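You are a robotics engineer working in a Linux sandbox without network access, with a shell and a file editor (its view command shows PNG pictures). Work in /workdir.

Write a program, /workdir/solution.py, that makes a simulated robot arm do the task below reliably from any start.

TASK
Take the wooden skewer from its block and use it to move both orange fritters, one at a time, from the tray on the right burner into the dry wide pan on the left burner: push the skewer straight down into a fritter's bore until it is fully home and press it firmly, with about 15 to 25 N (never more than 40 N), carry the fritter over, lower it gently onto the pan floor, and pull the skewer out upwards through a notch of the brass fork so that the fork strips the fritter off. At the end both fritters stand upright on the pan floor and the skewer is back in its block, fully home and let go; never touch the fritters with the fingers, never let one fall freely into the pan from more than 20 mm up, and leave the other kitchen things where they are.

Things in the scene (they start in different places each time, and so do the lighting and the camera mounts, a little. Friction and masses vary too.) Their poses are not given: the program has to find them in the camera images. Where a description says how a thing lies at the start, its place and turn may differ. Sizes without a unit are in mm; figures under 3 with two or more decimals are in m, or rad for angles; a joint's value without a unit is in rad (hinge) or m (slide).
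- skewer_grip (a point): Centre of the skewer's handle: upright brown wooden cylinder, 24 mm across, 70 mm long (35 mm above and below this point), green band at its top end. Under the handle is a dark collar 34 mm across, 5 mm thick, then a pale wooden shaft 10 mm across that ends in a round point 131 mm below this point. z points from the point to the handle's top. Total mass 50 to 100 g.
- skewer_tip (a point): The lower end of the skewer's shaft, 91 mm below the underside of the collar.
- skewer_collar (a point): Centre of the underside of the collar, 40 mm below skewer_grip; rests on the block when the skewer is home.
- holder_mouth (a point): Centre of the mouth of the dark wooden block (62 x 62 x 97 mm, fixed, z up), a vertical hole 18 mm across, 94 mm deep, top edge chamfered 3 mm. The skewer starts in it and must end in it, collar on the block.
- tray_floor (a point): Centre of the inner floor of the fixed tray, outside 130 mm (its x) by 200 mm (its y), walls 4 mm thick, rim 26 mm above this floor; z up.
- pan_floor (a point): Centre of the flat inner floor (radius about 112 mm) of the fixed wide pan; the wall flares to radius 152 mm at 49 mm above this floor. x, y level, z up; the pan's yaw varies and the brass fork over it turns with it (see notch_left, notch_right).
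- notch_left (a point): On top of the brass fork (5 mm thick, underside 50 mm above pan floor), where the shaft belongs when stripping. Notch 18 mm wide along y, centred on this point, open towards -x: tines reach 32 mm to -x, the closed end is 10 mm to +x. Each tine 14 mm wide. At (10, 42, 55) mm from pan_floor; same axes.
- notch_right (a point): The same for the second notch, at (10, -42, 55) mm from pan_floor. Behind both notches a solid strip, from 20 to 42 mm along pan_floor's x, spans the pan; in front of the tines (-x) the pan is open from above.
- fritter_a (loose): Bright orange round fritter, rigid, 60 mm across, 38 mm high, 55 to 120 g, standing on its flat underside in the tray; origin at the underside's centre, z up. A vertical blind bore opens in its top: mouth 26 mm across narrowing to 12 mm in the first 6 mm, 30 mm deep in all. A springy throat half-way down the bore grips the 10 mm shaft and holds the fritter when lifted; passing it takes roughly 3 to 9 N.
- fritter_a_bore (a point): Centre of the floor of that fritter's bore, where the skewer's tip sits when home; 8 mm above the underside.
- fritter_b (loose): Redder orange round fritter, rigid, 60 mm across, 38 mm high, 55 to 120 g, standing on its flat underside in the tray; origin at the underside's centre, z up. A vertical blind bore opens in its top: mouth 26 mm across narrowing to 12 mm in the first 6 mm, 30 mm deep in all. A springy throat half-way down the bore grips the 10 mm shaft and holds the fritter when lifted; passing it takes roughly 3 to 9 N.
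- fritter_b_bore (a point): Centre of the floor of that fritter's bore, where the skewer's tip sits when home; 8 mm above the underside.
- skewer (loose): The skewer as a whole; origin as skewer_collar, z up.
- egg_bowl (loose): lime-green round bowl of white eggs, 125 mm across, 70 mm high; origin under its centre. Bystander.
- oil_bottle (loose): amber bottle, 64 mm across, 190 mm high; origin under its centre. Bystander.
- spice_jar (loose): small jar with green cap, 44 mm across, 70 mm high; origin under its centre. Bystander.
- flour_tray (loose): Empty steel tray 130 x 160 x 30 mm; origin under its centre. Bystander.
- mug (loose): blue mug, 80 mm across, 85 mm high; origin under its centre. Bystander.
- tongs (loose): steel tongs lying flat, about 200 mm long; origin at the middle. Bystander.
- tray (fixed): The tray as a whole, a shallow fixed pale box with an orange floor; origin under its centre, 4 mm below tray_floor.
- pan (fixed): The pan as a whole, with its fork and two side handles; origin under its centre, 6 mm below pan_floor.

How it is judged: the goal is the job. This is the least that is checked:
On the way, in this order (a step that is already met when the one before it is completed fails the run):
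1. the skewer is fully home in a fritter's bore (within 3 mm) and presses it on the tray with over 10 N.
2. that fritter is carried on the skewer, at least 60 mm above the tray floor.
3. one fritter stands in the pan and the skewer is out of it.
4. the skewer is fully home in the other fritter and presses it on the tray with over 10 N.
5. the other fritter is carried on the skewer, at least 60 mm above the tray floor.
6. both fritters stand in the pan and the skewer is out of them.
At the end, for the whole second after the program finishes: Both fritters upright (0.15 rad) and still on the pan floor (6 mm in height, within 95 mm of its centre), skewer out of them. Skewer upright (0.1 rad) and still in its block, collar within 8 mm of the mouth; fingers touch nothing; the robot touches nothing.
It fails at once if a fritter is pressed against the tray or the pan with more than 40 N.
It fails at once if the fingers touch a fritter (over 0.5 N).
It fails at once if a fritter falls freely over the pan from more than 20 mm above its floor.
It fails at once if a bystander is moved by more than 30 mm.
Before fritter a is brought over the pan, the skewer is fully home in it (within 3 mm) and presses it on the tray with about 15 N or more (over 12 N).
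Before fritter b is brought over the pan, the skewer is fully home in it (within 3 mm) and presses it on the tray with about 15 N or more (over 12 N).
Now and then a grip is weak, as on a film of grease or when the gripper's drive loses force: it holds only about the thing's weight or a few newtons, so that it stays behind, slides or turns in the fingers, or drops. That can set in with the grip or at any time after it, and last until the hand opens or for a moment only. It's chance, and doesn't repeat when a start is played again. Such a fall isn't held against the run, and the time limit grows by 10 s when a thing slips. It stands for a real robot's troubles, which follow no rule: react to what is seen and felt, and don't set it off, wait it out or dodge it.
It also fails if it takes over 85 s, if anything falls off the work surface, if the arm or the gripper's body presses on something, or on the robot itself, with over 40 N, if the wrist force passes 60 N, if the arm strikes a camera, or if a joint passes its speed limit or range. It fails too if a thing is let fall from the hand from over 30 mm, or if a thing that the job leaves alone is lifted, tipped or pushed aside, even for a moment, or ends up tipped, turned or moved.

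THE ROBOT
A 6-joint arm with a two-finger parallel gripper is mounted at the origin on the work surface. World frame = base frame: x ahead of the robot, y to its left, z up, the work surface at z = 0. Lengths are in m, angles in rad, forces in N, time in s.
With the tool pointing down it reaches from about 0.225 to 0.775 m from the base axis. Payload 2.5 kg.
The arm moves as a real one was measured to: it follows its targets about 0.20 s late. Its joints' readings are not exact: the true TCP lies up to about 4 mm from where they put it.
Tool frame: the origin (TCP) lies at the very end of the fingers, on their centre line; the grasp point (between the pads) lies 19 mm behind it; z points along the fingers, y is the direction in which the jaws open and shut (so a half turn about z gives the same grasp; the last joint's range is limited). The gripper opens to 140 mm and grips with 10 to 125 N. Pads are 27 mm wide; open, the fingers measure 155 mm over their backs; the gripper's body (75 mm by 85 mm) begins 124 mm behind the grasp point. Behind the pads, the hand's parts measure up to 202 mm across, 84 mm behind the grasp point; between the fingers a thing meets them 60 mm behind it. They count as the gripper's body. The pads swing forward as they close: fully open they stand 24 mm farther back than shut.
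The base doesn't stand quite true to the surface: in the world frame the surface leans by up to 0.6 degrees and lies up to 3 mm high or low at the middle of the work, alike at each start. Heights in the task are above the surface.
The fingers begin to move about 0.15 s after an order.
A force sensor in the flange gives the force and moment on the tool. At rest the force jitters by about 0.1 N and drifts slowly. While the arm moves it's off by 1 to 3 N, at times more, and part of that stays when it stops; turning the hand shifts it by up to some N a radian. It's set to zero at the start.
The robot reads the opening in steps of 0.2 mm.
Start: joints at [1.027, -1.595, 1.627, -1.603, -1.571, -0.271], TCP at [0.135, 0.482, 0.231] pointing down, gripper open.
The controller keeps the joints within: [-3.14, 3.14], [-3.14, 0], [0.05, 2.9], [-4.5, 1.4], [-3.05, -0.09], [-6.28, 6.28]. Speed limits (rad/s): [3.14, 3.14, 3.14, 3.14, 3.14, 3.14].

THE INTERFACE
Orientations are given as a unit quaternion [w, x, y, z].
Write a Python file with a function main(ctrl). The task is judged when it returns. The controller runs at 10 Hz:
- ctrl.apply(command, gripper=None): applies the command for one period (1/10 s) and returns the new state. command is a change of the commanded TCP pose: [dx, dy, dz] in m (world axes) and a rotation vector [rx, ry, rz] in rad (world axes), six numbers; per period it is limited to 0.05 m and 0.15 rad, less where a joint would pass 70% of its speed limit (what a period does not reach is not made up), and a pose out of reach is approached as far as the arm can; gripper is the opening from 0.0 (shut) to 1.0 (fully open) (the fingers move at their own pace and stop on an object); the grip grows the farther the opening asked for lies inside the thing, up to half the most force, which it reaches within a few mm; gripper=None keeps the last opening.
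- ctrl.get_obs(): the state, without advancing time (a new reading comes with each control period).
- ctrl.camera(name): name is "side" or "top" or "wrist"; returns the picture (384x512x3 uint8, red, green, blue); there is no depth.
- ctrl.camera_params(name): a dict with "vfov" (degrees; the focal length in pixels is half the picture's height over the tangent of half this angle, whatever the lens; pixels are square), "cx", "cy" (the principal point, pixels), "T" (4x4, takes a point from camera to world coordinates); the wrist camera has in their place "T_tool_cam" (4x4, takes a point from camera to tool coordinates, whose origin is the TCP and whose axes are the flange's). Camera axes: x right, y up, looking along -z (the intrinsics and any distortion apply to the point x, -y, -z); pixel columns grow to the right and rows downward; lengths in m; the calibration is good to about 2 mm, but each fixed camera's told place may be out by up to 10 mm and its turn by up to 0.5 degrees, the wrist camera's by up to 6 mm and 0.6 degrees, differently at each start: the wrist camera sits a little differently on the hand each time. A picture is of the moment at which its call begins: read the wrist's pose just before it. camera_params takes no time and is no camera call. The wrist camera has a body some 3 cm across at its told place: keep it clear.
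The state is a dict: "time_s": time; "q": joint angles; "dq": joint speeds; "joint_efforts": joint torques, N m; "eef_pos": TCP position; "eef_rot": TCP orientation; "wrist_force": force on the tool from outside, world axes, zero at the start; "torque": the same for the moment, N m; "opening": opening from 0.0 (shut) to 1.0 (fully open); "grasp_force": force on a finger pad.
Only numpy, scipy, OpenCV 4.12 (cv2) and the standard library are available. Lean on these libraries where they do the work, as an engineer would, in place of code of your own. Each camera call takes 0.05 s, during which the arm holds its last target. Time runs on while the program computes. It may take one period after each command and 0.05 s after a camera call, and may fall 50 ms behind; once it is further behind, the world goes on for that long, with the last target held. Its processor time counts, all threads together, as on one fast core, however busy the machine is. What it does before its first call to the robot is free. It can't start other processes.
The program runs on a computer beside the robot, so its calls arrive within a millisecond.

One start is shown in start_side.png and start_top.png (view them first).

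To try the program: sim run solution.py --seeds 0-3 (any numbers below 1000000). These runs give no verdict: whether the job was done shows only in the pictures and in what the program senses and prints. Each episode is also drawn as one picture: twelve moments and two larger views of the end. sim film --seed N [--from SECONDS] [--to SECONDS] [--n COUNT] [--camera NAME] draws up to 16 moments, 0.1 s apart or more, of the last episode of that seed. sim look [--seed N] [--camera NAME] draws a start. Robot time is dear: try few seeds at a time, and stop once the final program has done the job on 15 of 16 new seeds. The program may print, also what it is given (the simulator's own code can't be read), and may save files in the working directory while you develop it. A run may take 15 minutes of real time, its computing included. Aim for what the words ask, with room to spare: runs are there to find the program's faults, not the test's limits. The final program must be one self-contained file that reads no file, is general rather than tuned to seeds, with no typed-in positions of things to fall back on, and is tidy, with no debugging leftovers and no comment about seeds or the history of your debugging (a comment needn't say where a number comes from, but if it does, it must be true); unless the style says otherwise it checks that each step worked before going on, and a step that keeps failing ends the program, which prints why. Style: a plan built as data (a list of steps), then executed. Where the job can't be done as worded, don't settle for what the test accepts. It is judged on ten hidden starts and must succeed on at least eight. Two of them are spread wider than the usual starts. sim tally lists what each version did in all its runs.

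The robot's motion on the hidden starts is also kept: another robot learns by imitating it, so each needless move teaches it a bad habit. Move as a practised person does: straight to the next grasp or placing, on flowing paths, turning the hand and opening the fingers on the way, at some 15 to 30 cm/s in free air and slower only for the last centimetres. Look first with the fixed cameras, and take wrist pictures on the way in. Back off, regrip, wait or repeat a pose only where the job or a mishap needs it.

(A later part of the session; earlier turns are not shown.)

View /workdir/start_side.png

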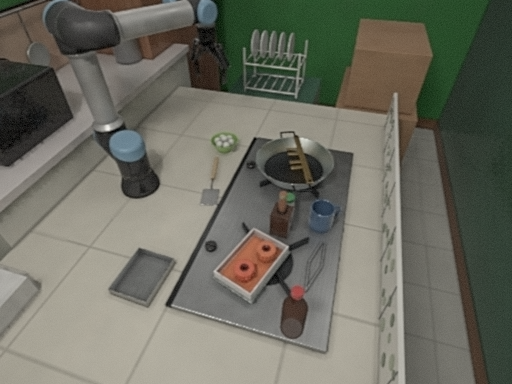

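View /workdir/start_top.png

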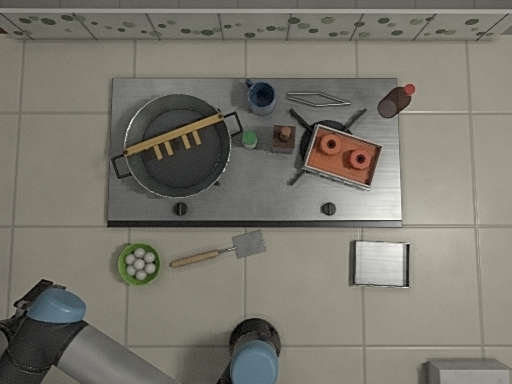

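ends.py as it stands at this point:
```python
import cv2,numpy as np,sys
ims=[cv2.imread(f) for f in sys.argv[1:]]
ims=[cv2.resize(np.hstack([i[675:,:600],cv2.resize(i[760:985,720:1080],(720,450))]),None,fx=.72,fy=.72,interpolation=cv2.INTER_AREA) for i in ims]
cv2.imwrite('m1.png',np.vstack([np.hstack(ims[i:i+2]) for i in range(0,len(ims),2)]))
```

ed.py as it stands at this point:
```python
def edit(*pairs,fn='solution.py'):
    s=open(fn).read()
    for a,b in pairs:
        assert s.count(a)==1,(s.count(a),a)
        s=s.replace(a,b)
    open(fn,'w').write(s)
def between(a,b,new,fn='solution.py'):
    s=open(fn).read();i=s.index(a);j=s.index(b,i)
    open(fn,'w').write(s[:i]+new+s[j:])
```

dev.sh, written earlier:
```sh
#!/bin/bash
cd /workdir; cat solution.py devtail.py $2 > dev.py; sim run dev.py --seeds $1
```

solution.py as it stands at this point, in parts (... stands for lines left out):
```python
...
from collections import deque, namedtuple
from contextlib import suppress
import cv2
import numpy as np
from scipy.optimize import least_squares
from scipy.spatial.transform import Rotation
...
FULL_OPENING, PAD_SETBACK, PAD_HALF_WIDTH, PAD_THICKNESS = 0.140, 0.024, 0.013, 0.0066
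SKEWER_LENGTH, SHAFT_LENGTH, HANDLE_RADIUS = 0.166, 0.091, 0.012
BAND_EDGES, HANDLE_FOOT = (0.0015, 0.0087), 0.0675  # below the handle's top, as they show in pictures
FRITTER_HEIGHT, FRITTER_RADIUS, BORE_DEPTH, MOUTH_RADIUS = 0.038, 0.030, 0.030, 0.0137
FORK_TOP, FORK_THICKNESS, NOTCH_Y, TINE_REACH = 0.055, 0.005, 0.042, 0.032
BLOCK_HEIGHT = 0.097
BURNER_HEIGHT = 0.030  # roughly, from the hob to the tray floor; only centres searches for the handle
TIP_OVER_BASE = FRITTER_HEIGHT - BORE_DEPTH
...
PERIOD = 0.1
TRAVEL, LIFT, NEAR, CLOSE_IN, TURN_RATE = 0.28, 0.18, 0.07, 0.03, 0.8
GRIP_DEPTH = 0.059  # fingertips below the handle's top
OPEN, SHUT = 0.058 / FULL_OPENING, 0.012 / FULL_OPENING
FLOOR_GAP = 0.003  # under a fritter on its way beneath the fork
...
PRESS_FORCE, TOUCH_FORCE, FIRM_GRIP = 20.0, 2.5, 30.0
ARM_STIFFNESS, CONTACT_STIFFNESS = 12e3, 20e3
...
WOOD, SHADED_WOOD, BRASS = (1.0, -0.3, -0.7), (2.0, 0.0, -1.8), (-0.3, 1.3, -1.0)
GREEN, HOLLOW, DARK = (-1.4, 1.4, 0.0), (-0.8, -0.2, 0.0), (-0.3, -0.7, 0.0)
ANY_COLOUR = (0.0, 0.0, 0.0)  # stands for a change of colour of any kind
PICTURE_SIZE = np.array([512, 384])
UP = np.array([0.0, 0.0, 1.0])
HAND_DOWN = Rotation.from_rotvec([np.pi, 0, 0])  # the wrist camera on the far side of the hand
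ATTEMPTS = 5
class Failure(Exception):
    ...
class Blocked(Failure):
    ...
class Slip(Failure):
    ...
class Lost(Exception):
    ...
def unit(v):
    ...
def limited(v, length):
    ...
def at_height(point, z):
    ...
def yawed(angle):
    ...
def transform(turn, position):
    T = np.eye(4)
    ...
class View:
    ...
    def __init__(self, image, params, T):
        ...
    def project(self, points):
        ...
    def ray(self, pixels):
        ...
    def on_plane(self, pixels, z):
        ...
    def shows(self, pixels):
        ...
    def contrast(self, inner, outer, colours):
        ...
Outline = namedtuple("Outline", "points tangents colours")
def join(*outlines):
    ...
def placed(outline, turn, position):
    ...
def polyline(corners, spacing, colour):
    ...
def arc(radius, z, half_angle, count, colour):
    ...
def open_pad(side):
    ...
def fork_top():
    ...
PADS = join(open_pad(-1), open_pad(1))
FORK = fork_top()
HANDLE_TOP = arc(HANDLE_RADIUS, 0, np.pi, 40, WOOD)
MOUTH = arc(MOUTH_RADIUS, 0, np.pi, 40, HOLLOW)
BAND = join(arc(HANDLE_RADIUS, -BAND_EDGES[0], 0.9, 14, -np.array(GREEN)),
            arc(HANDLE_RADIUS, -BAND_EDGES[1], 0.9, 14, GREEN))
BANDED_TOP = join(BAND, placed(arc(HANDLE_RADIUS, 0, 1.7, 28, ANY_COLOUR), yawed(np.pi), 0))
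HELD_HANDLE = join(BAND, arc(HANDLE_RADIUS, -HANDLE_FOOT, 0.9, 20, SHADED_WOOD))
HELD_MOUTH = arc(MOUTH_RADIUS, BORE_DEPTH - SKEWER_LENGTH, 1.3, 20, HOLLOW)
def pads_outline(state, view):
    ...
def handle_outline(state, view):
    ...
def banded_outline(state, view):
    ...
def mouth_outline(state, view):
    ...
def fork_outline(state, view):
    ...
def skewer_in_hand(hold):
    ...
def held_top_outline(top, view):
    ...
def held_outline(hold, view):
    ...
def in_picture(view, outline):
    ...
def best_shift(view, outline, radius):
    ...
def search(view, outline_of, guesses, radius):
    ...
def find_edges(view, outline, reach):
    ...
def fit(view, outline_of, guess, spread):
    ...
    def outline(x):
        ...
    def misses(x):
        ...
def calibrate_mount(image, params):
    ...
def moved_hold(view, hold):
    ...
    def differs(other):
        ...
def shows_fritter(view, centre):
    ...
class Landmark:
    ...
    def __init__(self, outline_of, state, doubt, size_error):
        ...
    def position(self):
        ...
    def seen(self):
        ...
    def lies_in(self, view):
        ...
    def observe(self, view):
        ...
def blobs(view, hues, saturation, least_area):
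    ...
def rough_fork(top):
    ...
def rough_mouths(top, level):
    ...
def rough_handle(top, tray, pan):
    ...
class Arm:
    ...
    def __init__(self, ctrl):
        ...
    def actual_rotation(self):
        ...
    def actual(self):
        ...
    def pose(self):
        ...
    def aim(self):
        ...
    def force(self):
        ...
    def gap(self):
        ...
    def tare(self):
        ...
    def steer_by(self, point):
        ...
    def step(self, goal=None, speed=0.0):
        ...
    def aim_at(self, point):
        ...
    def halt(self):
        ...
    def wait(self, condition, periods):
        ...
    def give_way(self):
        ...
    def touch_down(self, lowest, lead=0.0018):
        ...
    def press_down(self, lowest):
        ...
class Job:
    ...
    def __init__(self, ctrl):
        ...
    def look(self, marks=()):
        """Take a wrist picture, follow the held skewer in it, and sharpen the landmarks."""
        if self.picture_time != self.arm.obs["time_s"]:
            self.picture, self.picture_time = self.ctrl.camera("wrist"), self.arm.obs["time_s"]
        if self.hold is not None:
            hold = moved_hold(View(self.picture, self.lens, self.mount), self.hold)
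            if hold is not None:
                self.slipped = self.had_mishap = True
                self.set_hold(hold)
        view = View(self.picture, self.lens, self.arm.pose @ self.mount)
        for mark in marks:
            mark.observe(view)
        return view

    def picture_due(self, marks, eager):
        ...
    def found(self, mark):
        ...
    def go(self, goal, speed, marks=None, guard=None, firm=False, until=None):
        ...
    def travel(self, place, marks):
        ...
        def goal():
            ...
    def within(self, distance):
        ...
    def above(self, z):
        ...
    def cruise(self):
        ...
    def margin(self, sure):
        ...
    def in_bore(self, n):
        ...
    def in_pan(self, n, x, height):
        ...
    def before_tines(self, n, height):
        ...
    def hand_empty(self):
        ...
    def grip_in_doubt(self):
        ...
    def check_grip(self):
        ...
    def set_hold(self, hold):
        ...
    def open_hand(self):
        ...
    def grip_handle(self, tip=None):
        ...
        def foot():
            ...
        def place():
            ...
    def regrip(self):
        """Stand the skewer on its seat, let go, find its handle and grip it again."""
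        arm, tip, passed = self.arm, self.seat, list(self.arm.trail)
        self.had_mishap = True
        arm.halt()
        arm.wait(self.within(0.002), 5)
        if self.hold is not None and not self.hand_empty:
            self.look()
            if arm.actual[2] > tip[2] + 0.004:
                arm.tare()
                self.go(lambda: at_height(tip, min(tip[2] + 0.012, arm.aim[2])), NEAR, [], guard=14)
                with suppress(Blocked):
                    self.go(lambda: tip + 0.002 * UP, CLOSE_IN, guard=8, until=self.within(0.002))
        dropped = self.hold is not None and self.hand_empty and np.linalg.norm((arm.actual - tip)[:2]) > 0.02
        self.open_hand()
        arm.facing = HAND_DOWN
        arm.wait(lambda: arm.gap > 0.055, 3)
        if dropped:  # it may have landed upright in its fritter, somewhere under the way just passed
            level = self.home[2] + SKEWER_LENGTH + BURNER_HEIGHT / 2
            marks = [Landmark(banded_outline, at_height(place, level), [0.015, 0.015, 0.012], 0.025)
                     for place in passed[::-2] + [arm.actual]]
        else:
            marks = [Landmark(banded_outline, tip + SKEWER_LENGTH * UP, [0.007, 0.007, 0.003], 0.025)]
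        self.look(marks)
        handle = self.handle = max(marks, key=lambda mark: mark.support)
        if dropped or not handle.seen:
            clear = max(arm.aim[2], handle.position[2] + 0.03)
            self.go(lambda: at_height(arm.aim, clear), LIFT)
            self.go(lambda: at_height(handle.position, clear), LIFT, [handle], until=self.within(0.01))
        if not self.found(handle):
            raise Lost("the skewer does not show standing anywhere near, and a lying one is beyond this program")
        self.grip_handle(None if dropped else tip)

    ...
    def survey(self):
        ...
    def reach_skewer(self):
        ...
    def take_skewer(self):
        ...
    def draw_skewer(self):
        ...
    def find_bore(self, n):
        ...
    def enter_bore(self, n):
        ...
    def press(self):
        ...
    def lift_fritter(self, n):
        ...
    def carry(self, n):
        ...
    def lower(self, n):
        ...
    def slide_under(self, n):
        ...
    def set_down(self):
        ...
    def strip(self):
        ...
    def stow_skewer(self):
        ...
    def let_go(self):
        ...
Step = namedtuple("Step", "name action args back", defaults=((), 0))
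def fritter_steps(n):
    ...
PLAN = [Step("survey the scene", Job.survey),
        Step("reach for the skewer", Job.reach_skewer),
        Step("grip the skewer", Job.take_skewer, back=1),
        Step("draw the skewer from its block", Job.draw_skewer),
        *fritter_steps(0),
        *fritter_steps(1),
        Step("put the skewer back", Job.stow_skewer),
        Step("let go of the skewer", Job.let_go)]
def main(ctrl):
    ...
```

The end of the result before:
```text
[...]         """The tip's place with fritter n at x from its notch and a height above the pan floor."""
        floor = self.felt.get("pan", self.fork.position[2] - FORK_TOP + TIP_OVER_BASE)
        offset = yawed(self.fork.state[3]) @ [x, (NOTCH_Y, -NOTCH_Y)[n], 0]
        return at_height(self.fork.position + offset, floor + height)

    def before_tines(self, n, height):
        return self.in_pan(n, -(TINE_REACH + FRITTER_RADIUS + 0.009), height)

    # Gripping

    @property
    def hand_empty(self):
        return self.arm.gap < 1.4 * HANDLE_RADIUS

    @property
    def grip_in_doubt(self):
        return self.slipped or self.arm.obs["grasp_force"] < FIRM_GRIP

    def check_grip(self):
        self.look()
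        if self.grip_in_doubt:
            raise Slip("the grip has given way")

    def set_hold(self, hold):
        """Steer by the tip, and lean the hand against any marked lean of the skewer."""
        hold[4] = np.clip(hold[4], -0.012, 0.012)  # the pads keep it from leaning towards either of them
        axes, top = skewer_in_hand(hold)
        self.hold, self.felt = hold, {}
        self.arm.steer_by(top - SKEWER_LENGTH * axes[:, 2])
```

```bash
cd /workdir && sim run solution.py --seeds 300-303
```

```text
seed 300: ran (37.55 s)
  peaks (forces smoothed over 0.04 s; joint_speed as a share of its limit): {'wrist_N': 20.1, 'joint_speed': 0.24}
  printed:
    Done: both fritters are in the pan and the skewer is back in its block.
seed 301: ran (37.0 s)
  peaks (forces smoothed over 0.04 s; joint_speed as a share of its limit): {'wrist_N': 19.68, 'joint_speed': 0.22}
  printed:
    Done: both fritters are in the pan and the skewer is back in its block.
seed 302: ran (38.1 s)
  peaks (forces smoothed over 0.04 s; joint_speed as a share of its limit): {'wrist_N': 21.64, 'joint_speed': 0.22}
  printed:
    Done: both fritters are in the pan and the skewer is back in its block.
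seed 303: ran (37.85 s)
  peaks (forces smoothed over 0.04 s; joint_speed as a share of its limit): {'wrist_N': 20.77, 'joint_speed': 0.22}
  printed:
    Done: both fritters are in the pan and the skewer is back in its block.
seed 300 drawn, picture: /workdir/pics/film_37_300.png
seed 301 drawn, picture: /workdir/pics/film_37_301.png
seed 302 drawn, picture: /workdir/pics/film_37_302.png
seed 303 drawn, picture: /workdir/pics/film_37_303.png
4 run
```

```bash
cd /workdir && sim run solution.py --seeds 304-307; python3 ends.py pics/film_*_30[0-7].png
```

View /workdir/m1.png

```text
seed 304: ran (37.5 s)
  peaks (forces smoothed over 0.04 s; joint_speed as a share of its limit): {'wrist_N': 21.28, 'joint_speed': 0.23}
  printed:
    Done: both fritters are in the pan and the skewer is back in its block.
seed 305: ran (37.7 s)
  peaks (forces smoothed over 0.04 s; joint_speed as a share of its limit): {'wrist_N': 20.95, 'joint_speed': 0.24}
  printed:
    Done: both fritters are in the pan and the skewer is back in its block.
seed 306: ran (37.35 s)
  peaks (forces smoothed over 0.04 s; joint_speed as a share of its limit): {'wrist_N': 19.1, 'joint_speed': 0.25}
  printed:
    Done: both fritters are in the pan and the skewer is back in its block.
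seed 307: ran (37.76 s, 0.06 s of it while the program computed)
  peaks (forces smoothed over 0.04 s; joint_speed as a share of its limit): {'wrist_N': 20.99, 'joint_speed': 0.22}
  printed:
    Done: both fritters are in the pan and the skewer is back in its block.
seed 304 drawn, picture: /workdir/pics/film_41_304.png
seed 305 drawn, picture: /workdir/pics/film_41_305.png
seed 306 drawn, picture: /workdir/pics/film_41_306.png
seed 307 drawn, picture: /workdir/pics/film_41_307.png
4 run
```

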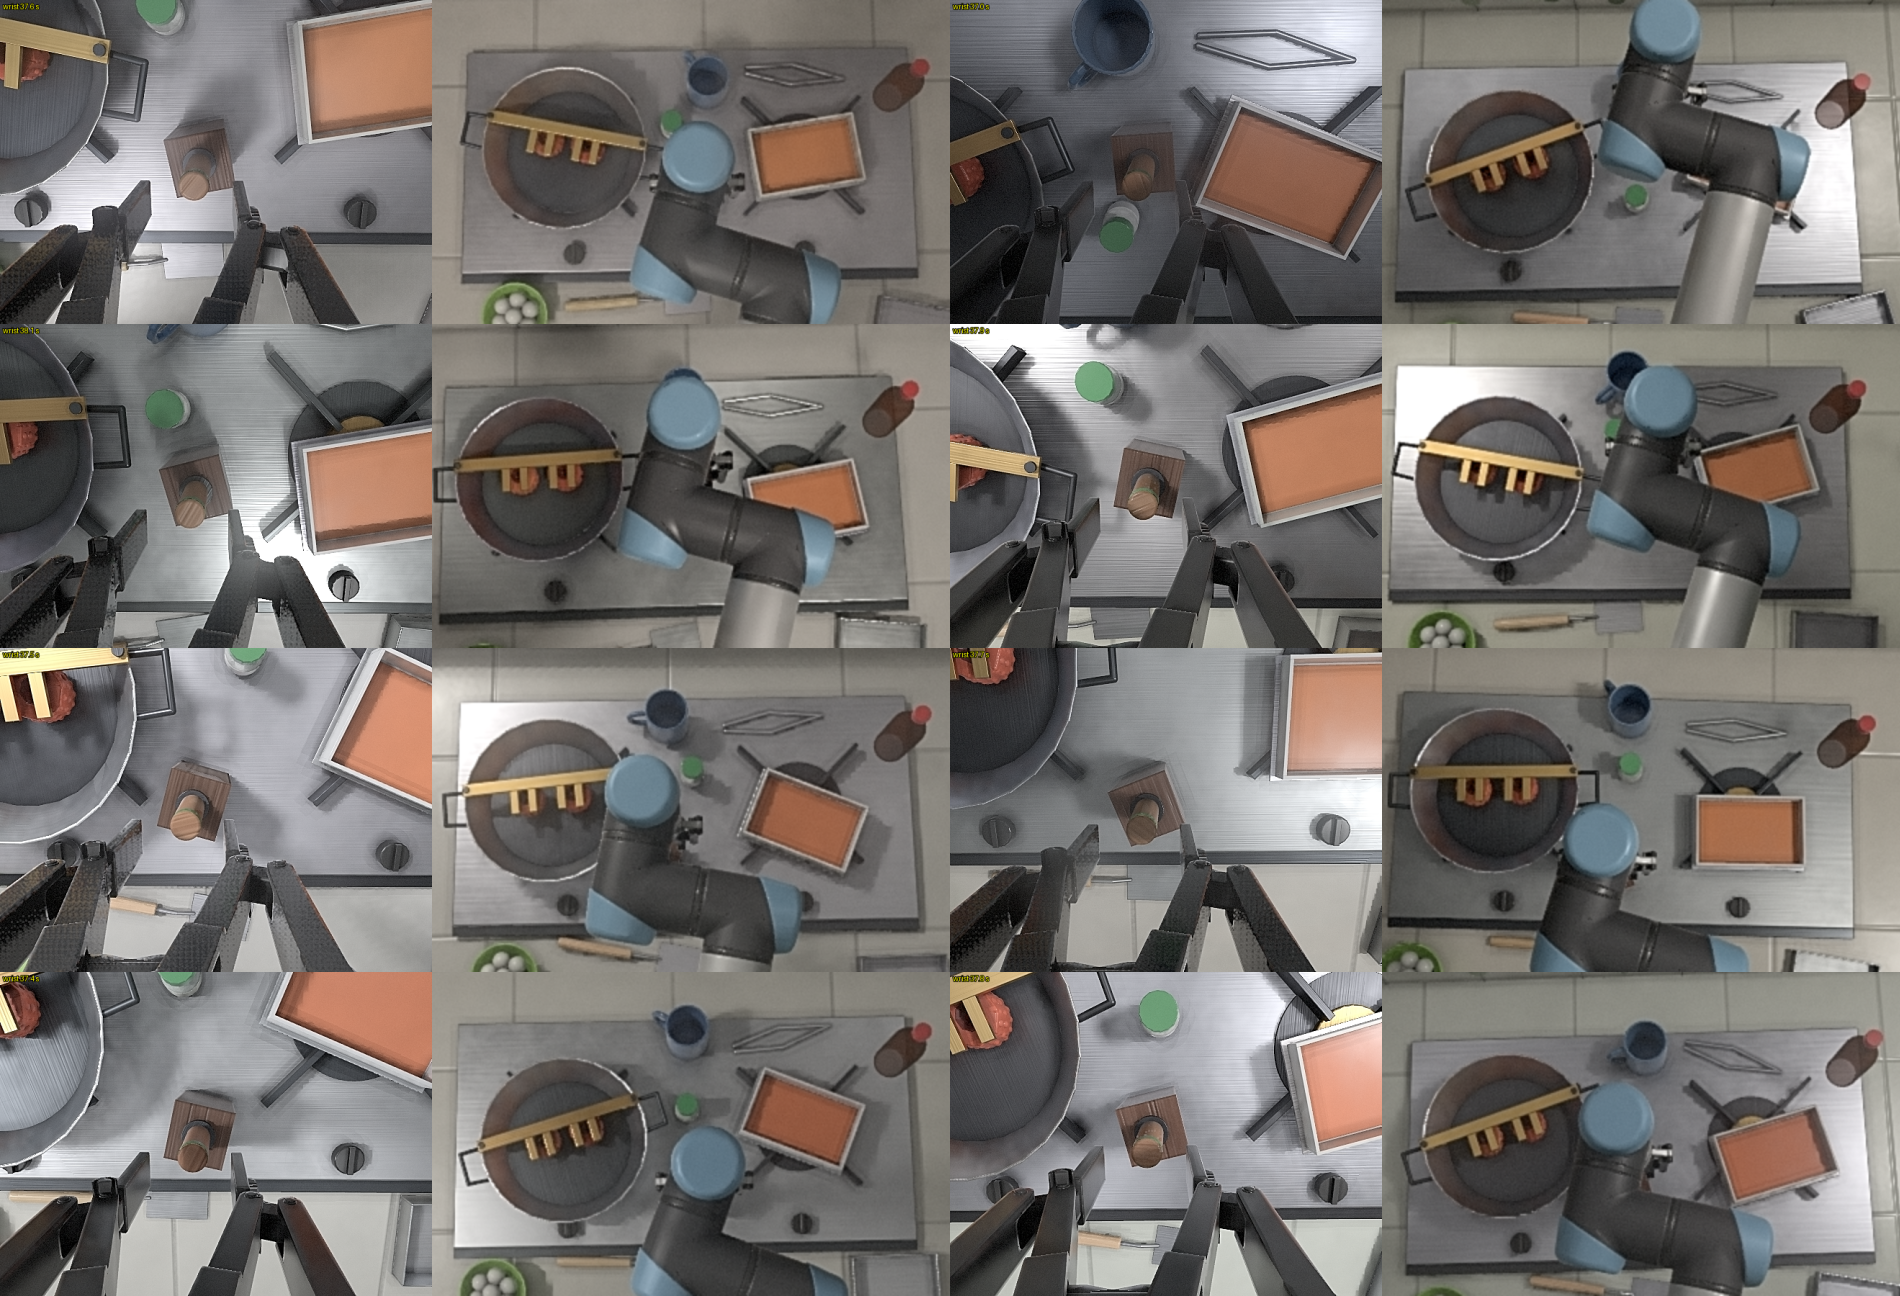

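```bash
cd /workdir && sim run solution.py --seeds 308-311
```

```text
seed 308: ran (26.75 s)
  peaks (forces smoothed over 0.04 s; joint_speed as a share of its limit): {'wrist_N': 23.96, 'joint_speed': 0.24}
  printed:
    Trying again to press the skewer home in the first fritter: the grip has given way.
    Trying again to press the skewer home in the first fritter: the grip has given way.
    Stopped: could not press the skewer home in the first fritter: the arm does not get to its goal.
seed 309: ran (37.3 s)
  peaks (forces smoothed over 0.04 s; joint_speed as a share of its limit): {'wrist_N': 20.61, 'joint_speed': 0.25}
  printed:
    Done: both fritters are in the pan and the skewer is back in its block.
seed 310: ran (43.55 s)
  peaks (forces smoothed over 0.04 s; joint_speed as a share of its limit): {'wrist_N': 20.94, 'joint_speed': 0.23}
  printed:
    Trying again to draw the skewer from its block: the grip has given way.
    Done: both fritters are in the pan and the skewer is back in its block.
seed 311: ran (37.75 s)
  peaks (forces smoothed over 0.04 s; joint_speed as a share of its limit): {'wrist_N': 20.93, 'joint_speed': 0.22}
  printed:
    Done: both fritters are in the pan and the skewer is back in its block.
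seed 308 drawn, picture: /workdir/pics/film_45_308.png
seed 309 drawn, picture: /workdir/pics/film_45_309.png
seed 310 drawn, picture: /workdir/pics/film_45_310.png
seed 311 drawn, picture: /workdir/pics/film_45_311.png
4 run
```

```bash
cd /workdir && sim film --seed 308 --from 7.5 --to 15 --n 16 --camera wrist; cat dev.sh devtail.py injA.py injB.py
```

View /workdir/pics/film_45_308.png

```text
picture: /workdir/pics/part_3_308.png
#!/bin/bash
cd /workdir; cat solution.py devtail.py $2 > dev.py; sim run dev.py --seeds $1

# ---- development wrapper
import pickle, time, os, builtins
_main=main
INJECT=None
class Rec:
    def __init__(s,c): s.c=c; s.log=[]; s.shots=[]; s.tag=''; s.o=None; s.cmd=None; s.job=None; s.msgs=[]
    def get_obs(s):
        s.o=s.c.get_obs()
        if s.cmd is None: s.cmd=np.array(s.o['eef_pos'])
        return s.o
    def apply(s,c,g=None):
        if INJECT: g=INJECT(s,g)
        s.o=s.c.apply(c,g); s.cmd=s.cmd+c[:3]; s.log.append((s.tag,s.cmd,s.o,g)); return s.o
    def camera(s,n):
        im=s.c.camera(n); s.shots.append((s.tag,n,s.o,im,None if s.job is None else s.job.hold)); return im
    def camera_params(s,n): return s.c.camera_params(n)
def main(ctrl):
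    np.set_printoptions(precision=1,suppress=True,linewidth=200)
    r=Rec(ctrl); out=[]
    def wrap(st):
        def f(job,*a):
            r.job=job; r.tag=st.action.__name__+''.join(map(str,a)); i0=len(r.log); f0=job.arm.obs['wrist_force']; seat0=job.seat
            try: st.action(job,*a)
            finally:
                F=[l[2]['wrist_force']-f0 for l in r.log[i0:]] or [np.zeros(3)]
                n=st.action.__name__; x=''
                if n=='take_skewer' and job.hold is not None: x=' hold%s'%(job.hold*1e3)
                if n in('press','set_down','stow_skewer'): x=' dz%.1f'%((job.arm.actual[2]-(job.home if n=='stow_skewer' else seat0)[2])*1e3)
                if n=='lower': x=' dz%.1f'%((job.seat[2]-job.fork.position[2]+.047)*1e3)
                if n=='press': x+=' F%.1f'%job.arm.force[2]
                out.append('%s@%.1f(%.0f)%s'%(r.tag,r.o['time_s'],np.linalg.norm(F,axis=1).max(),x)); r.tag+='+'
        return st._replace(action=f)
    PLAN[:]=[wrap(s) for s in PLAN]
    global print
    def print(*a): builtins.print('%.1f'%r.o['time_s'],*a)
    try: _main(r)
    finally:
        builtins.print(' '.join(out))
        g=[(round(l[2]['time_s'],1),round(l[2]['grasp_force'],1)) for k,l in enumerate(r.log) if k>6 and all(m[3]<.2 for m in r.log[k-4:k+1]) and l[2]['grasp_force']<40]
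        if g: builtins.print('weak',g[:12],len(g))
        P={n:ctrl.camera_params(n) for n in('top','side','wrist')}
        fn='d/r_%d.pkl'%(time.time()*1000%1e8); builtins.print(fn)
        pickle.dump(dict(log=r.log,shots=r.shots[:130],p=P,M=r.job.mount),open(fn,'wb'))
todo=[('draw_skewer',0),('enter_bore0',8),('lift_fritter0',0),('strip',0),('slide_under1',5),('lift_fritter1',1)]
act=[False];cnt={}
def INJECT(s,g):
    if g>.2: act[0]=False
    cnt[s.tag]=cnt.get(s.tag,0)+1
    for t in list(todo):
        if t[0]==s.tag and cnt[s.tag]>t[1] and g<.2: todo.remove(t);act[0]=True;builtins.print('inject',t,round(s.o['time_s'],1))
    return 24.4/140 if act[0] else g
# (tag, tick, opening mm, duration in ticks or None); grasp force is masked while active
todo=[('carry0',0,25,None),('carry1',17,25,None)]
act=[None];cnt={}
def INJECT(s,g):
    if g>.2: act[0]=None
    cnt[s.tag]=cnt.get(s.tag,0)+1
    for t in list(todo):
        if t[0]==s.tag and cnt[s.tag]>t[1] and g<.2: todo.remove(t);act[0]=[t[2],t[3] or 999];builtins.print('inject',t,round(s.o['time_s'],1))
    s.mask=act[0] is not None
    if act[0]:
        act[0][1]-=1;w=act[0][0]/140
        if act[0][1]<995: w=g
        if act[0][1]<=0: act[0]=None
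        return w
    return g
_ap=Rec.apply
def ap(s,c,g=None):
    o=_ap(s,c,g)
    if s.mask: o=s.o=dict(o,grasp_force=60.)
    return o
Rec.apply=ap
```

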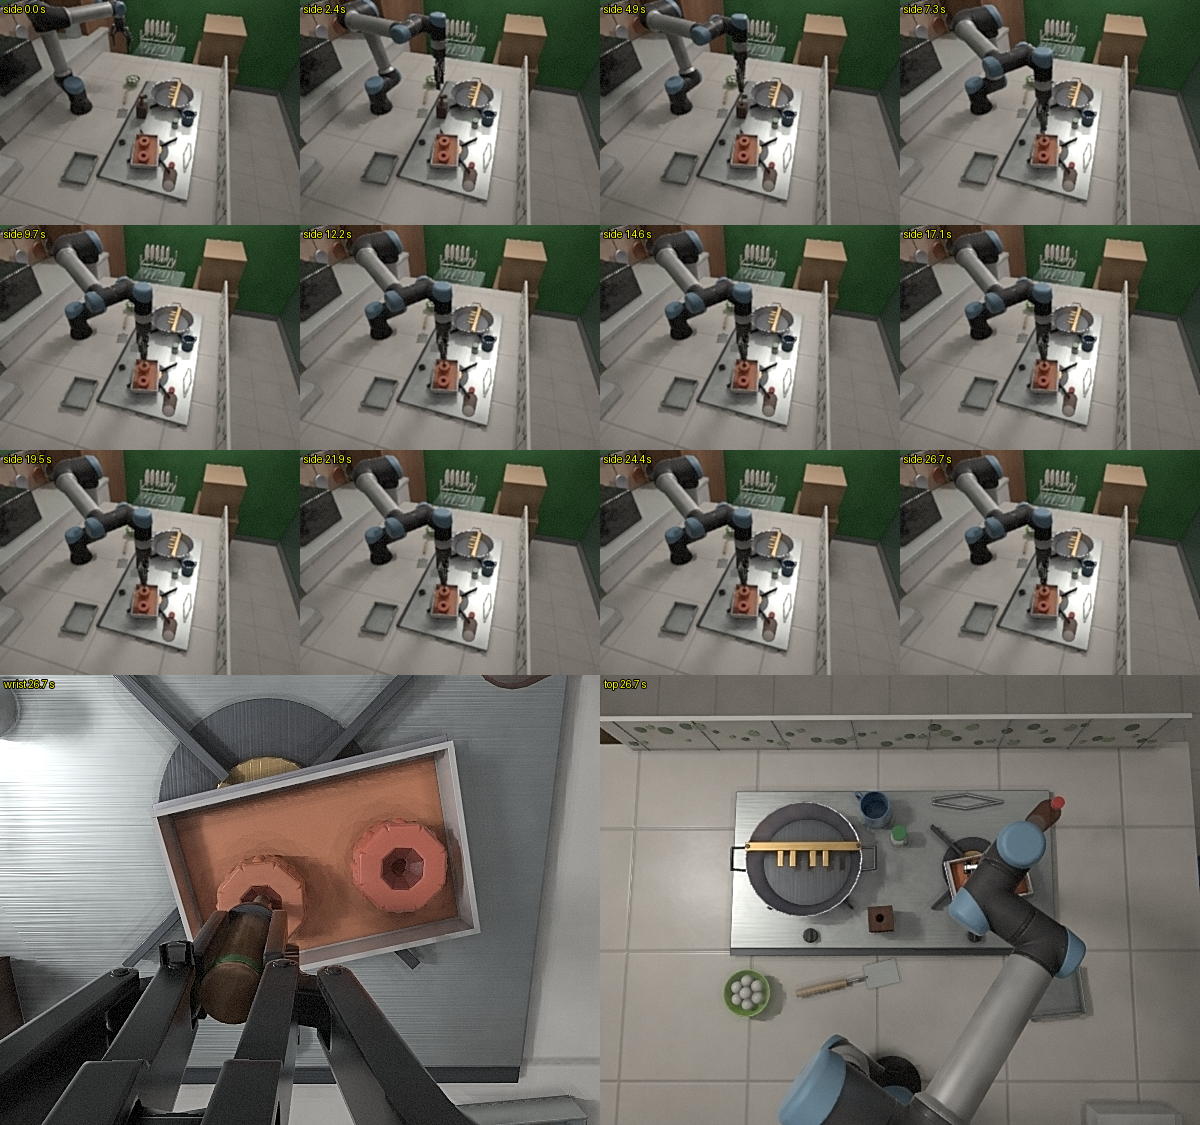

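View /workdir/pics/part_3_308.png

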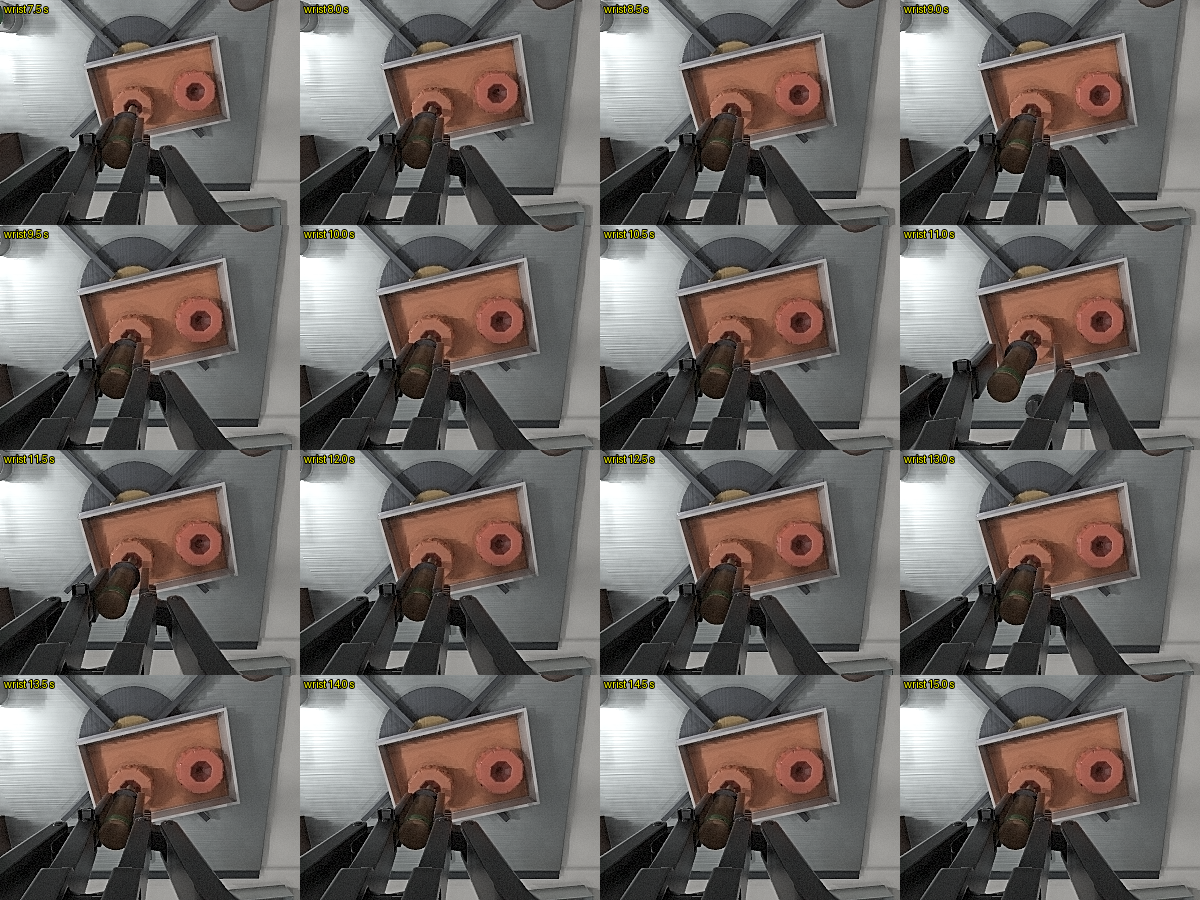

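```bash
cd /workdir && ./dev.sh 308; cat show.py
```

```text
seed 308: ran (37.85 s)
  peaks (forces smoothed over 0.04 s; joint_speed as a share of its limit): {'wrist_N': 21.54, 'joint_speed': 0.24}
  printed:
    36.5 Done: both fritters are in the pan and the skewer is back in its block.
    survey@0.0(0) reach_skewer@2.2(2) take_skewer@3.9(7) hold[ -0.7  -0.2 -58.7   4.1  -1.9] draw_skewer@4.8(7) find_bore0@6.8(2) enter_bore0@8.3(3) press@9.4(19) dz-1.1 F21.5 lift_fritter0@10.2(24) carry0@12.9(2) lower0@14.6(9) dz-3.3 slide_under0@16.2(10) set_down@16.8(8) dz-0.0 strip@17.9(10) find_bore1@21.1(2) enter_bore1@22.7(3) press@23.7(17) dz-0.3 F19.6 lift_fritter1@24.4(23) carry1@27.4(2) lower1@27.9(1) dz-2.7 slide_under1@29.6(1) set_down@30.1(6) dz0.4 strip@31.2(7) stow_skewer@35.2(11) dz0.0 let_go@36.5(12)
    d/r_23356241.pkl
seed 308 drawn, picture: /workdir/pics/film_46_308.png
1 run
from mont import *;import pickle,sys
D=pickle.load(open(sys.argv[1],'rb'));a,b=float(sys.argv[2]),float(sys.argv[3])
np.set_printoptions(precision=1,suppress=True,linewidth=200)
if len(sys.argv)<5:
 for t,p,o,g in D['log']:
  if a<=o['time_s']<=b: print(t,round(o['time_s'],2),o['eef_pos']*1e3,(o['eef_pos']-p)*1e3,o['wrist_force'],round(o['opening']*140,1),round(o['grasp_force'],1))
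S=[s for s in D['shots'] if a<=s[2]['time_s']<=b and s[1]=='wrist'];ims=[]
for s in S:
  im=s[3][110:340,120:330].copy();cv2.putText(im,'%.1f %s'%(s[2]['time_s'],s[0]),(2,12),0,.4,(0,255,255));ims.append(im)
  print(round(s[2]['time_s'],2),None if s[4] is None else s[4]*1e3)
mont(ims,'m1.png',6,1.4)
```

```bash
cd /workdir && cat > t16.py <<'E'
import pickle
from solution import *
np.set_printoptions(precision=1,suppress=True,linewidth=200)
D=pickle.load(open('d/r_23356241.pkl','rb'))
h0=np.array([-0.7,-0.2,-58.7,4.1,-1.9])*1e-3
P=cv2.imread('pics/part_3_308.png');F=cv2.imread('pics/film_45_308.png')
ims=[(7.5+.5*k,P[k//4*225:k//4*225+225,k%4*300:k%4*300+300]) for k in range(16)]+[(26.7,F[675:,:600])]
sp=np.array([0.0001, 0.0002, 0.01, 0.05, 0.002]);out=[]
for t,im in ims:
    im=cv2.resize(im,(512,384),interpolation=cv2.INTER_CUBIC)
    v=View(im[...,::-1].copy(),D['p']['wrist'],D['M'])
    h,s=max((fit(v,held_outline,h0+[0,0,dz,0,0],sp) for dz in np.arange(-.016,.005,.002)),key=lambda f:f[1])
    print(t,h*1e3,round(s,2))
    c=cv2.resize(im[170:320,140:280],None,fx=2.2,fy=2.2,interpolation=cv2.INTER_CUBIC);c=np.uint8(255*(c/255.)**.6);cv2.putText(c,str(t),(2,14),0,.5,(0,255,255));out.append(c)
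out.append(out[-1])
cv2.imwrite('m1.png',np.vstack([np.hstack(out[i:i+6]) for i in range(0,18,6)]))
h=None
for s in D['shots']:
    if s[4] is not None:
        v=View(s[3],D['p']['wrist'],D['M']);h,su=fit(v,held_outline,s[4],sp);print(s[0],round(s[2]['time_s'],1),(h-s[4])*1e3,round(su,2))
E
python3 t16.py
```

View /workdir/m1.png

```text
7.5 [ -0.7  -0.2 -46.8  24.   -2.1] 0.48
8.0 [ -0.7  -0.1 -46.7  -8.4  -2. ] 0.27
8.5 [ -0.7  -0.2 -49.4  15.6  -2.1] 0.73
9.0 [ -0.7  -0.2 -53.8  17.5  -1.9] 0.62
9.5 [ -0.7  -0.3 -53.7  16.   -1.9] 0.71
10.0 [ -0.7  -0.2 -53.6  14.5  -2.2] 0.75
10.5 [ -0.7  -0.1 -53.2  14.   -1.9] 0.67
11.0 [ -0.7  -2.4 -64.9  39.3  -2.8] 0.42
11.5 [ -0.7  -0.2 -54.4  46.1  -2. ] 0.25
12.0 [ -0.7   0.  -51.6  24.2  -1.3] 0.58
12.5 [ -0.7   0.3 -56.3  29.5  -1.9] 0.75
13.0 [ -0.7  -0.2 -56.4  22.4  -2. ] 0.79
13.5 [ -0.7  -0.2 -56.5  22.9  -2.3] 0.67
14.0 [ -0.7  -0.3 -55.6  25.   -2.3] 0.69
14.5 [ -0.7  -0.2 -55.4  25.4  -2. ] 0.65
15.0 [ -0.7  -0.2 -55.4  24.9  -2.1] 0.71
26.7 [ -0.7   0.2 -54.7  31.4   0.3] 1.0
draw_skewer 4.1 [-0.   0.  -0.   2.  -0.2] 1.0
draw_skewer 4.3 [-0.   0.  -0.   3.9  0.1] 0.96
draw_skewer 4.6 [ 0.   0.  -0.2  3.7  0.1] 0.96
draw_skewer 4.8 [ 0.  -0.   0.   1.1 -0.2] 0.98
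find_bore0 5.1 [-0.   0.  -0.   2.9  0.2] 1.0
find_bore0 5.3 [-0.   0.  -0.1  2.5  0.1] 0.98
find_bore0 5.6 [ 0.  -0.  -0.   1.2 -0. ] 1.0
find_bore0 5.8 [-0.   0.1  0.   1.8  0.7] 0.98
find_bore0 6.1 [-0.   0.1  0.1  3.   0.7] 0.94
find_bore0 6.3 [-0.   0.1  0.   2.3  0.8] 1.0
find_bore0 6.6 [-0.   0.1  0.1  5.9  1.1] 1.0
enter_bore0 7.0 [-0.   0.1  0.   2.2  0.7] 0.98
press 9.4 [-0.   0.1  0.3 -2.8  0.3] 0.96
lift_fritter0 9.7 [-0.   0.1  0.1  2.8  0.3] 0.94
lift_fritter0 9.9 [-0.   0.   0.1  2.8  0.5] 0.98
lift_fritter0 10.2 [-0.   0.1 -0.   4.1  1. ] 0.98
carry0 10.5 [-0.   0.1  0.1  4.3  0.9] 0.98
carry0 10.8 [-0.   0.1 -0.   1.4  0.9] 0.98
carry0 11.2 [-0.   0.1  0.   2.3  0.3] 0.96
carry0 11.6 [-0.   0.   0.1  3.8  0.3] 0.96
carry0 11.8 [-0.   0.1 -0.   4.7  0.5] 0.94
carry0 12.1 [ 0.   0.  -0.1  2.7 -0. ] 0.98
carry0 12.3 [-0.   0.  -0.1  3.4 -0. ] 1.0
carry0 12.6 [ 0.  -0.  -0.1  3.9 -0.2] 0.96
carry0 12.8 [ 0.  -0.  -0.1 -0.5 -0.5] 0.92
lower0 13.2 [ 0.   0.  -0.1  2.9  0.1] 0.96
lower0 13.5 [-0.   0.1 -0.   3.3  0.1] 0.98
lower0 14.6 [ 0.   0.  -0.1  1.7 -0.1] 0.98
slide_under0 14.8 [-0.   0.  -0.   3.7  0.1] 1.0
slide_under0 15.1 [-0.   0.  -0.   2.8  0. ] 0.98
slide_under0 15.3 [-0.   0.  -0.   3.2 -0. ] 0.94
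slide_under0 15.6 [-0.   0.  -0.   4.2  0.5] 0.92
slide_under0 15.8 [ 0.  -0.  -0.1  2.3  0.1] 0.92
slide_under0 16.1 [-0.   0.   0.  -0.9 -0.1] 0.88
set_down 16.8 [-0.   0.   0.2 -0.6  0. ] 0.9
strip 17.1 [-0.   0.1  0.1  3.3  0.2] 0.88
strip 17.3 [-0.   0.   0.   0.2  0.3] 0.83
strip 17.6 [ 0.  -0.   0.1  1.2 -0.1] 0.85
strip 17.8 [-0.   0.1  0.2  3.7  0.5] 0.92
strip 17.9 [-0.   0.   0.   3.4  0.1] 0.94
find_bore1 18.3 [ 0.   0.   0.1  0.8 -0.2] 0.9
find_bore1 18.6 [ 0.  -0.  -0.1  1.2 -0.1] 0.88
find_bore1 19.0 [-0.   0.1  0.2  1.1  0. ] 1.0
find_bore1 19.4 [-0.   0.1  0.2  1.6  0.3] 0.98
find_bore1 19.6 [-0.   0.2  0.1  4.4  0.5] 0.98
find_bore1 19.9 [-0.   0.1  0.3  1.1  0.3] 1.0
find_bore1 20.1 [-0.   0.1  0.3  0.   0.4] 0.94
find_bore1 20.4 [-0.   0.2  0.1  1.4  0.6] 0.98
find_bore1 20.6 [-0.   0.2  0.1  2.4  0.6] 1.0
find_bore1 20.9 [-0.   0.2  0.2  3.5  1. ] 0.98
find_bore1 21.1 [-0.   0.2  0.2  4.8  1.4] 0.96
enter_bore1 21.4 [-0.   0.1  0.1  3.9  0.8] 1.0
press 23.7 [-0.   0.1  0.3 -2.5  0.4] 0.98
lift_fritter1 23.9 [-0.   0.2  0.2  4.5  0.7] 0.98
lift_fritter1 24.2 [-0.   0.2  0.   3.5  0.3] 0.98
lift_fritter1 24.4 [-0.   0.1  0.1  4.4  0.8] 0.94
carry1 24.8 [-0.   0.1  0.1  0.8  0.4] 0.96
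carry1 25.1 [-0.   0.2  0.1  3.5  1. ] 0.98
carry1 25.5 [-0.   0.2  0.   1.6  0.9] 0.98
carry1 25.9 [-0.   0.1  0.1  1.4  0.3] 0.94
carry1 26.2 [-0.   0.1  0.1  1.7  0.4] 0.98
carry1 26.4 [-0.   0.1 -0.1  3.4  0.2] 0.98
carry1 26.7 [-0.   0.  -0.1  2.8  0.1] 0.98
carry1 26.9 [ 0.  -0.   0.1  1.5 -0.2] 0.96
carry1 27.2 [ 0.   0.   0.   2.2 -0.2] 1.0
lower1 27.6 [-0.   0.1 -0.   4.8  0.4] 1.0
lower1 27.9 [ 0.   0.   0.   2.3 -0.1] 0.98
slide_under1 28.1 [-0.   0.  -0.   2.6  0.2] 1.0
slide_under1 28.4 [-0.   0.  -0.   0.9  0. ] 0.96
slide_under1 28.6 [ 0.   0.  -0.   2.7 -0.1] 0.98
slide_under1 28.9 [-0.   0.1  0.1  3.5  0.5] 0.98
slide_under1 29.1 [ 0.   0.  -0.1  1.9 -0.1] 0.96
slide_under1 29.4 [-0.   0.1  0.1  0.6  0.1] 0.92
set_down 30.1 [-0.   0.1  0.2  2.5  0.3] 0.96
strip 30.3 [-0.   0.1  0.2  3.3  0.1] 0.96
strip 30.6 [-0.   0.1  0.1  2.2  0.1] 0.94
strip 30.8 [-0.   0.1  0.   4.1  0.4] 0.96
strip 31.1 [-0.   0.1  0.   3.8  0.5] 0.96
strip 31.2 [0.  0.  0.2 3.1 0.2] 0.96
stow_skewer 31.6 [-0.   0.1  0.1  2.9  0.3] 0.94
stow_skewer 31.9 [-0.   0.  -0.1  3.4  0. ] 0.98
stow_skewer 32.2 [-0.   0.1  0.1  2.5  0.5] 0.98
stow_skewer 32.6 [-0.   0.   0.   2.2  0.1] 1.0
stow_skewer 33.4 [-0.   0.1  0.1  3.1  0. ] 0.96
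stow_skewer 33.7 [-0.   0.   0.1  3.4  0.1] 0.96
```

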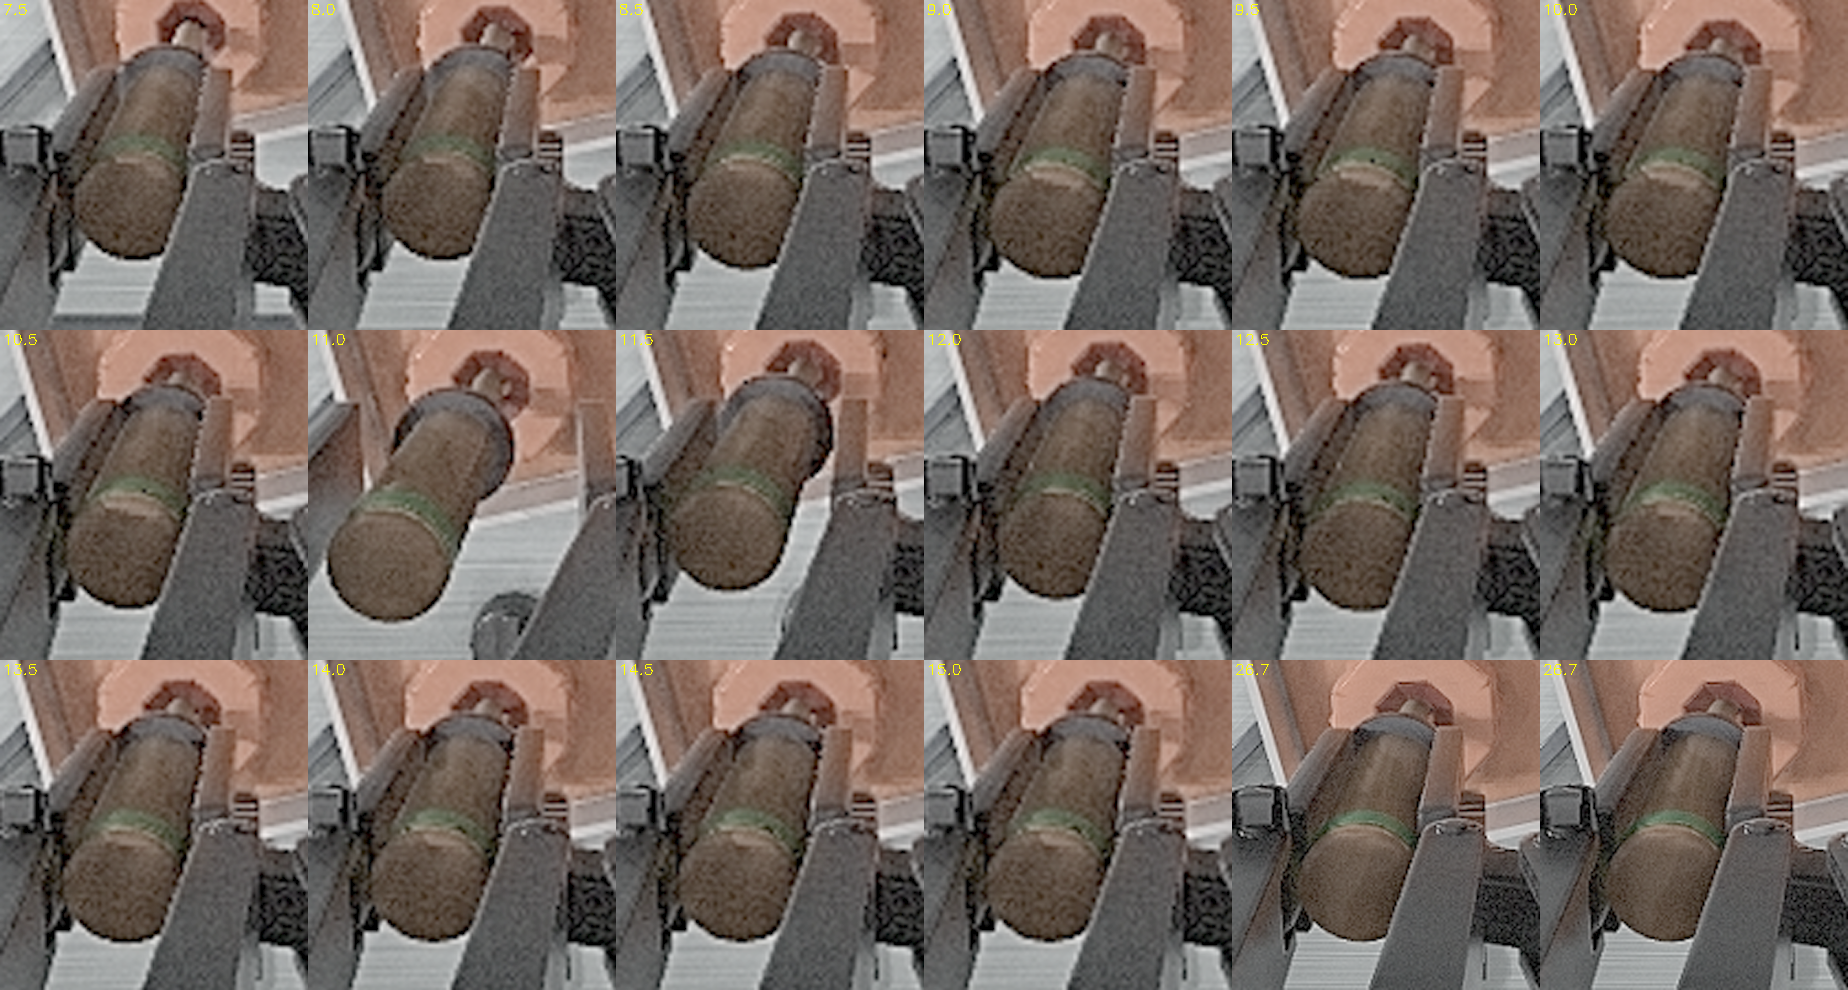

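```bash
cd /workdir && python3 - <<'E'
from ed import *
edit(("""        self.had_mishap = True
        arm.halt()
""","""        self.had_mishap, standing = True, arm.force[2] > PRESS_FORCE / 2
        arm.halt()
"""),
("            if arm.actual[2] > tip[2] + 0.004:\n","            if not standing and arm.actual[2] > tip[2] + 0.004:\n"))
E
cat > injC.py <<'E'
todo=[('enter_bore0',8),('press',0),('stow_skewer',29)]
act=[False];cnt={}
def INJECT(s,g):
    if g>.2: act[0]=False
    cnt[s.tag]=cnt.get(s.tag,0)+1
    for t in list(todo):
        if t[0]==s.tag and cnt[s.tag]>t[1] and g<.2 and not act[0]: todo.remove(t);act[0]=True;builtins.print('inject',t,round(s.o['time_s'],1))
    s.mask=act[0]
    return 24.4/140 if act[0] else g
_ap=Rec.apply
def ap(s,c,g=None):
    o=_ap(s,c,g)
    if s.mask: o=s.o=dict(o,grasp_force=60.)
    return o
Rec.apply=ap
_mh=moved_hold;nb=[0]
def moved_hold(v,h):
    if nb[0]==2 and act[0] and len(todo)==1: return None
    m=_mh(v,h)
    if m is not None:
        builtins.print('moved',h*1e3,m*1e3);nb[0]+=1
        if nb[0]==2: m[2]-=.005
    return m
E
./dev.sh 308 injC.py
```

```text
seed 308: ran (48.28 s, 0.07 s of it while the program computed)
  peaks (forces smoothed over 0.04 s; joint_speed as a share of its limit): {'wrist_N': 21.75, 'joint_speed': 0.24}
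  printed:
    inject ('enter_bore0', 8) 7.6
    moved [ -0.7  -0.2 -58.7   4.1  -1.9] [ -0.4  -0.2 -65.1  -5.7  -1.7]
    10.4 Trying again to press the skewer home in the first fritter: the grip has given way.
    inject ('press', 0) 11.6
    moved [  1.4   0.  -59.  -13.6   2.6] [  2.7   0.  -67.6 -31.1   2.3]
    13.2 Trying again to press the skewer home in the first fritter: the grip has given way.
    inject ('stow_skewer', 29) 42.0
    46.9 Done: both fritters are in the pan and the skewer is back in its block.
    survey@0.0(0) reach_skewer@2.2(2) take_skewer@3.9(7) hold[ -0.7  -0.2 -58.7   4.1  -1.9] draw_skewer@4.8(7) find_bore0@6.8(2) enter_bore0@8.3(1) press@10.4(19) dz-3.0 F19.6 press@13.2(19) dz3.6 F18.8 press@15.0(21) dz-0.9 F21.1 lift_fritter0@15.8(24) carry0@18.6(2) lower0@21.3(9) dz-1.1 slide_under0@22.9(10) set_down@23.6(7) dz-0.1 strip@24.7(9) find_bore1@27.9(2) enter_bore1@29.4(3) press@30.6(17) dz-0.2 F18.7 lift_fritter1@31.3(22) carry1@34.0(2) lower1@35.4(1) dz-0.8 slide_under1@37.0(1) set_down@37.5(10) dz0.0 strip@38.7(11) stow_skewer@45.5(17) dz-8.0 let_go@46.9(17)
    weak [(7.8, 0.0), (7.9, 0.0), (8.0, 0.0), (8.1, 0.0), (8.2, 0.0), (8.3, 0.0), (8.4, 0.0), (8.5, 0.0), (8.6, 0.0), (8.7, 0.0), (8.8, 0.0), (8.9, 0.0)] 76
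    d/r_23564395.pkl
seed 308 drawn, picture: /workdir/pics/film_47_308.png
1 run
```

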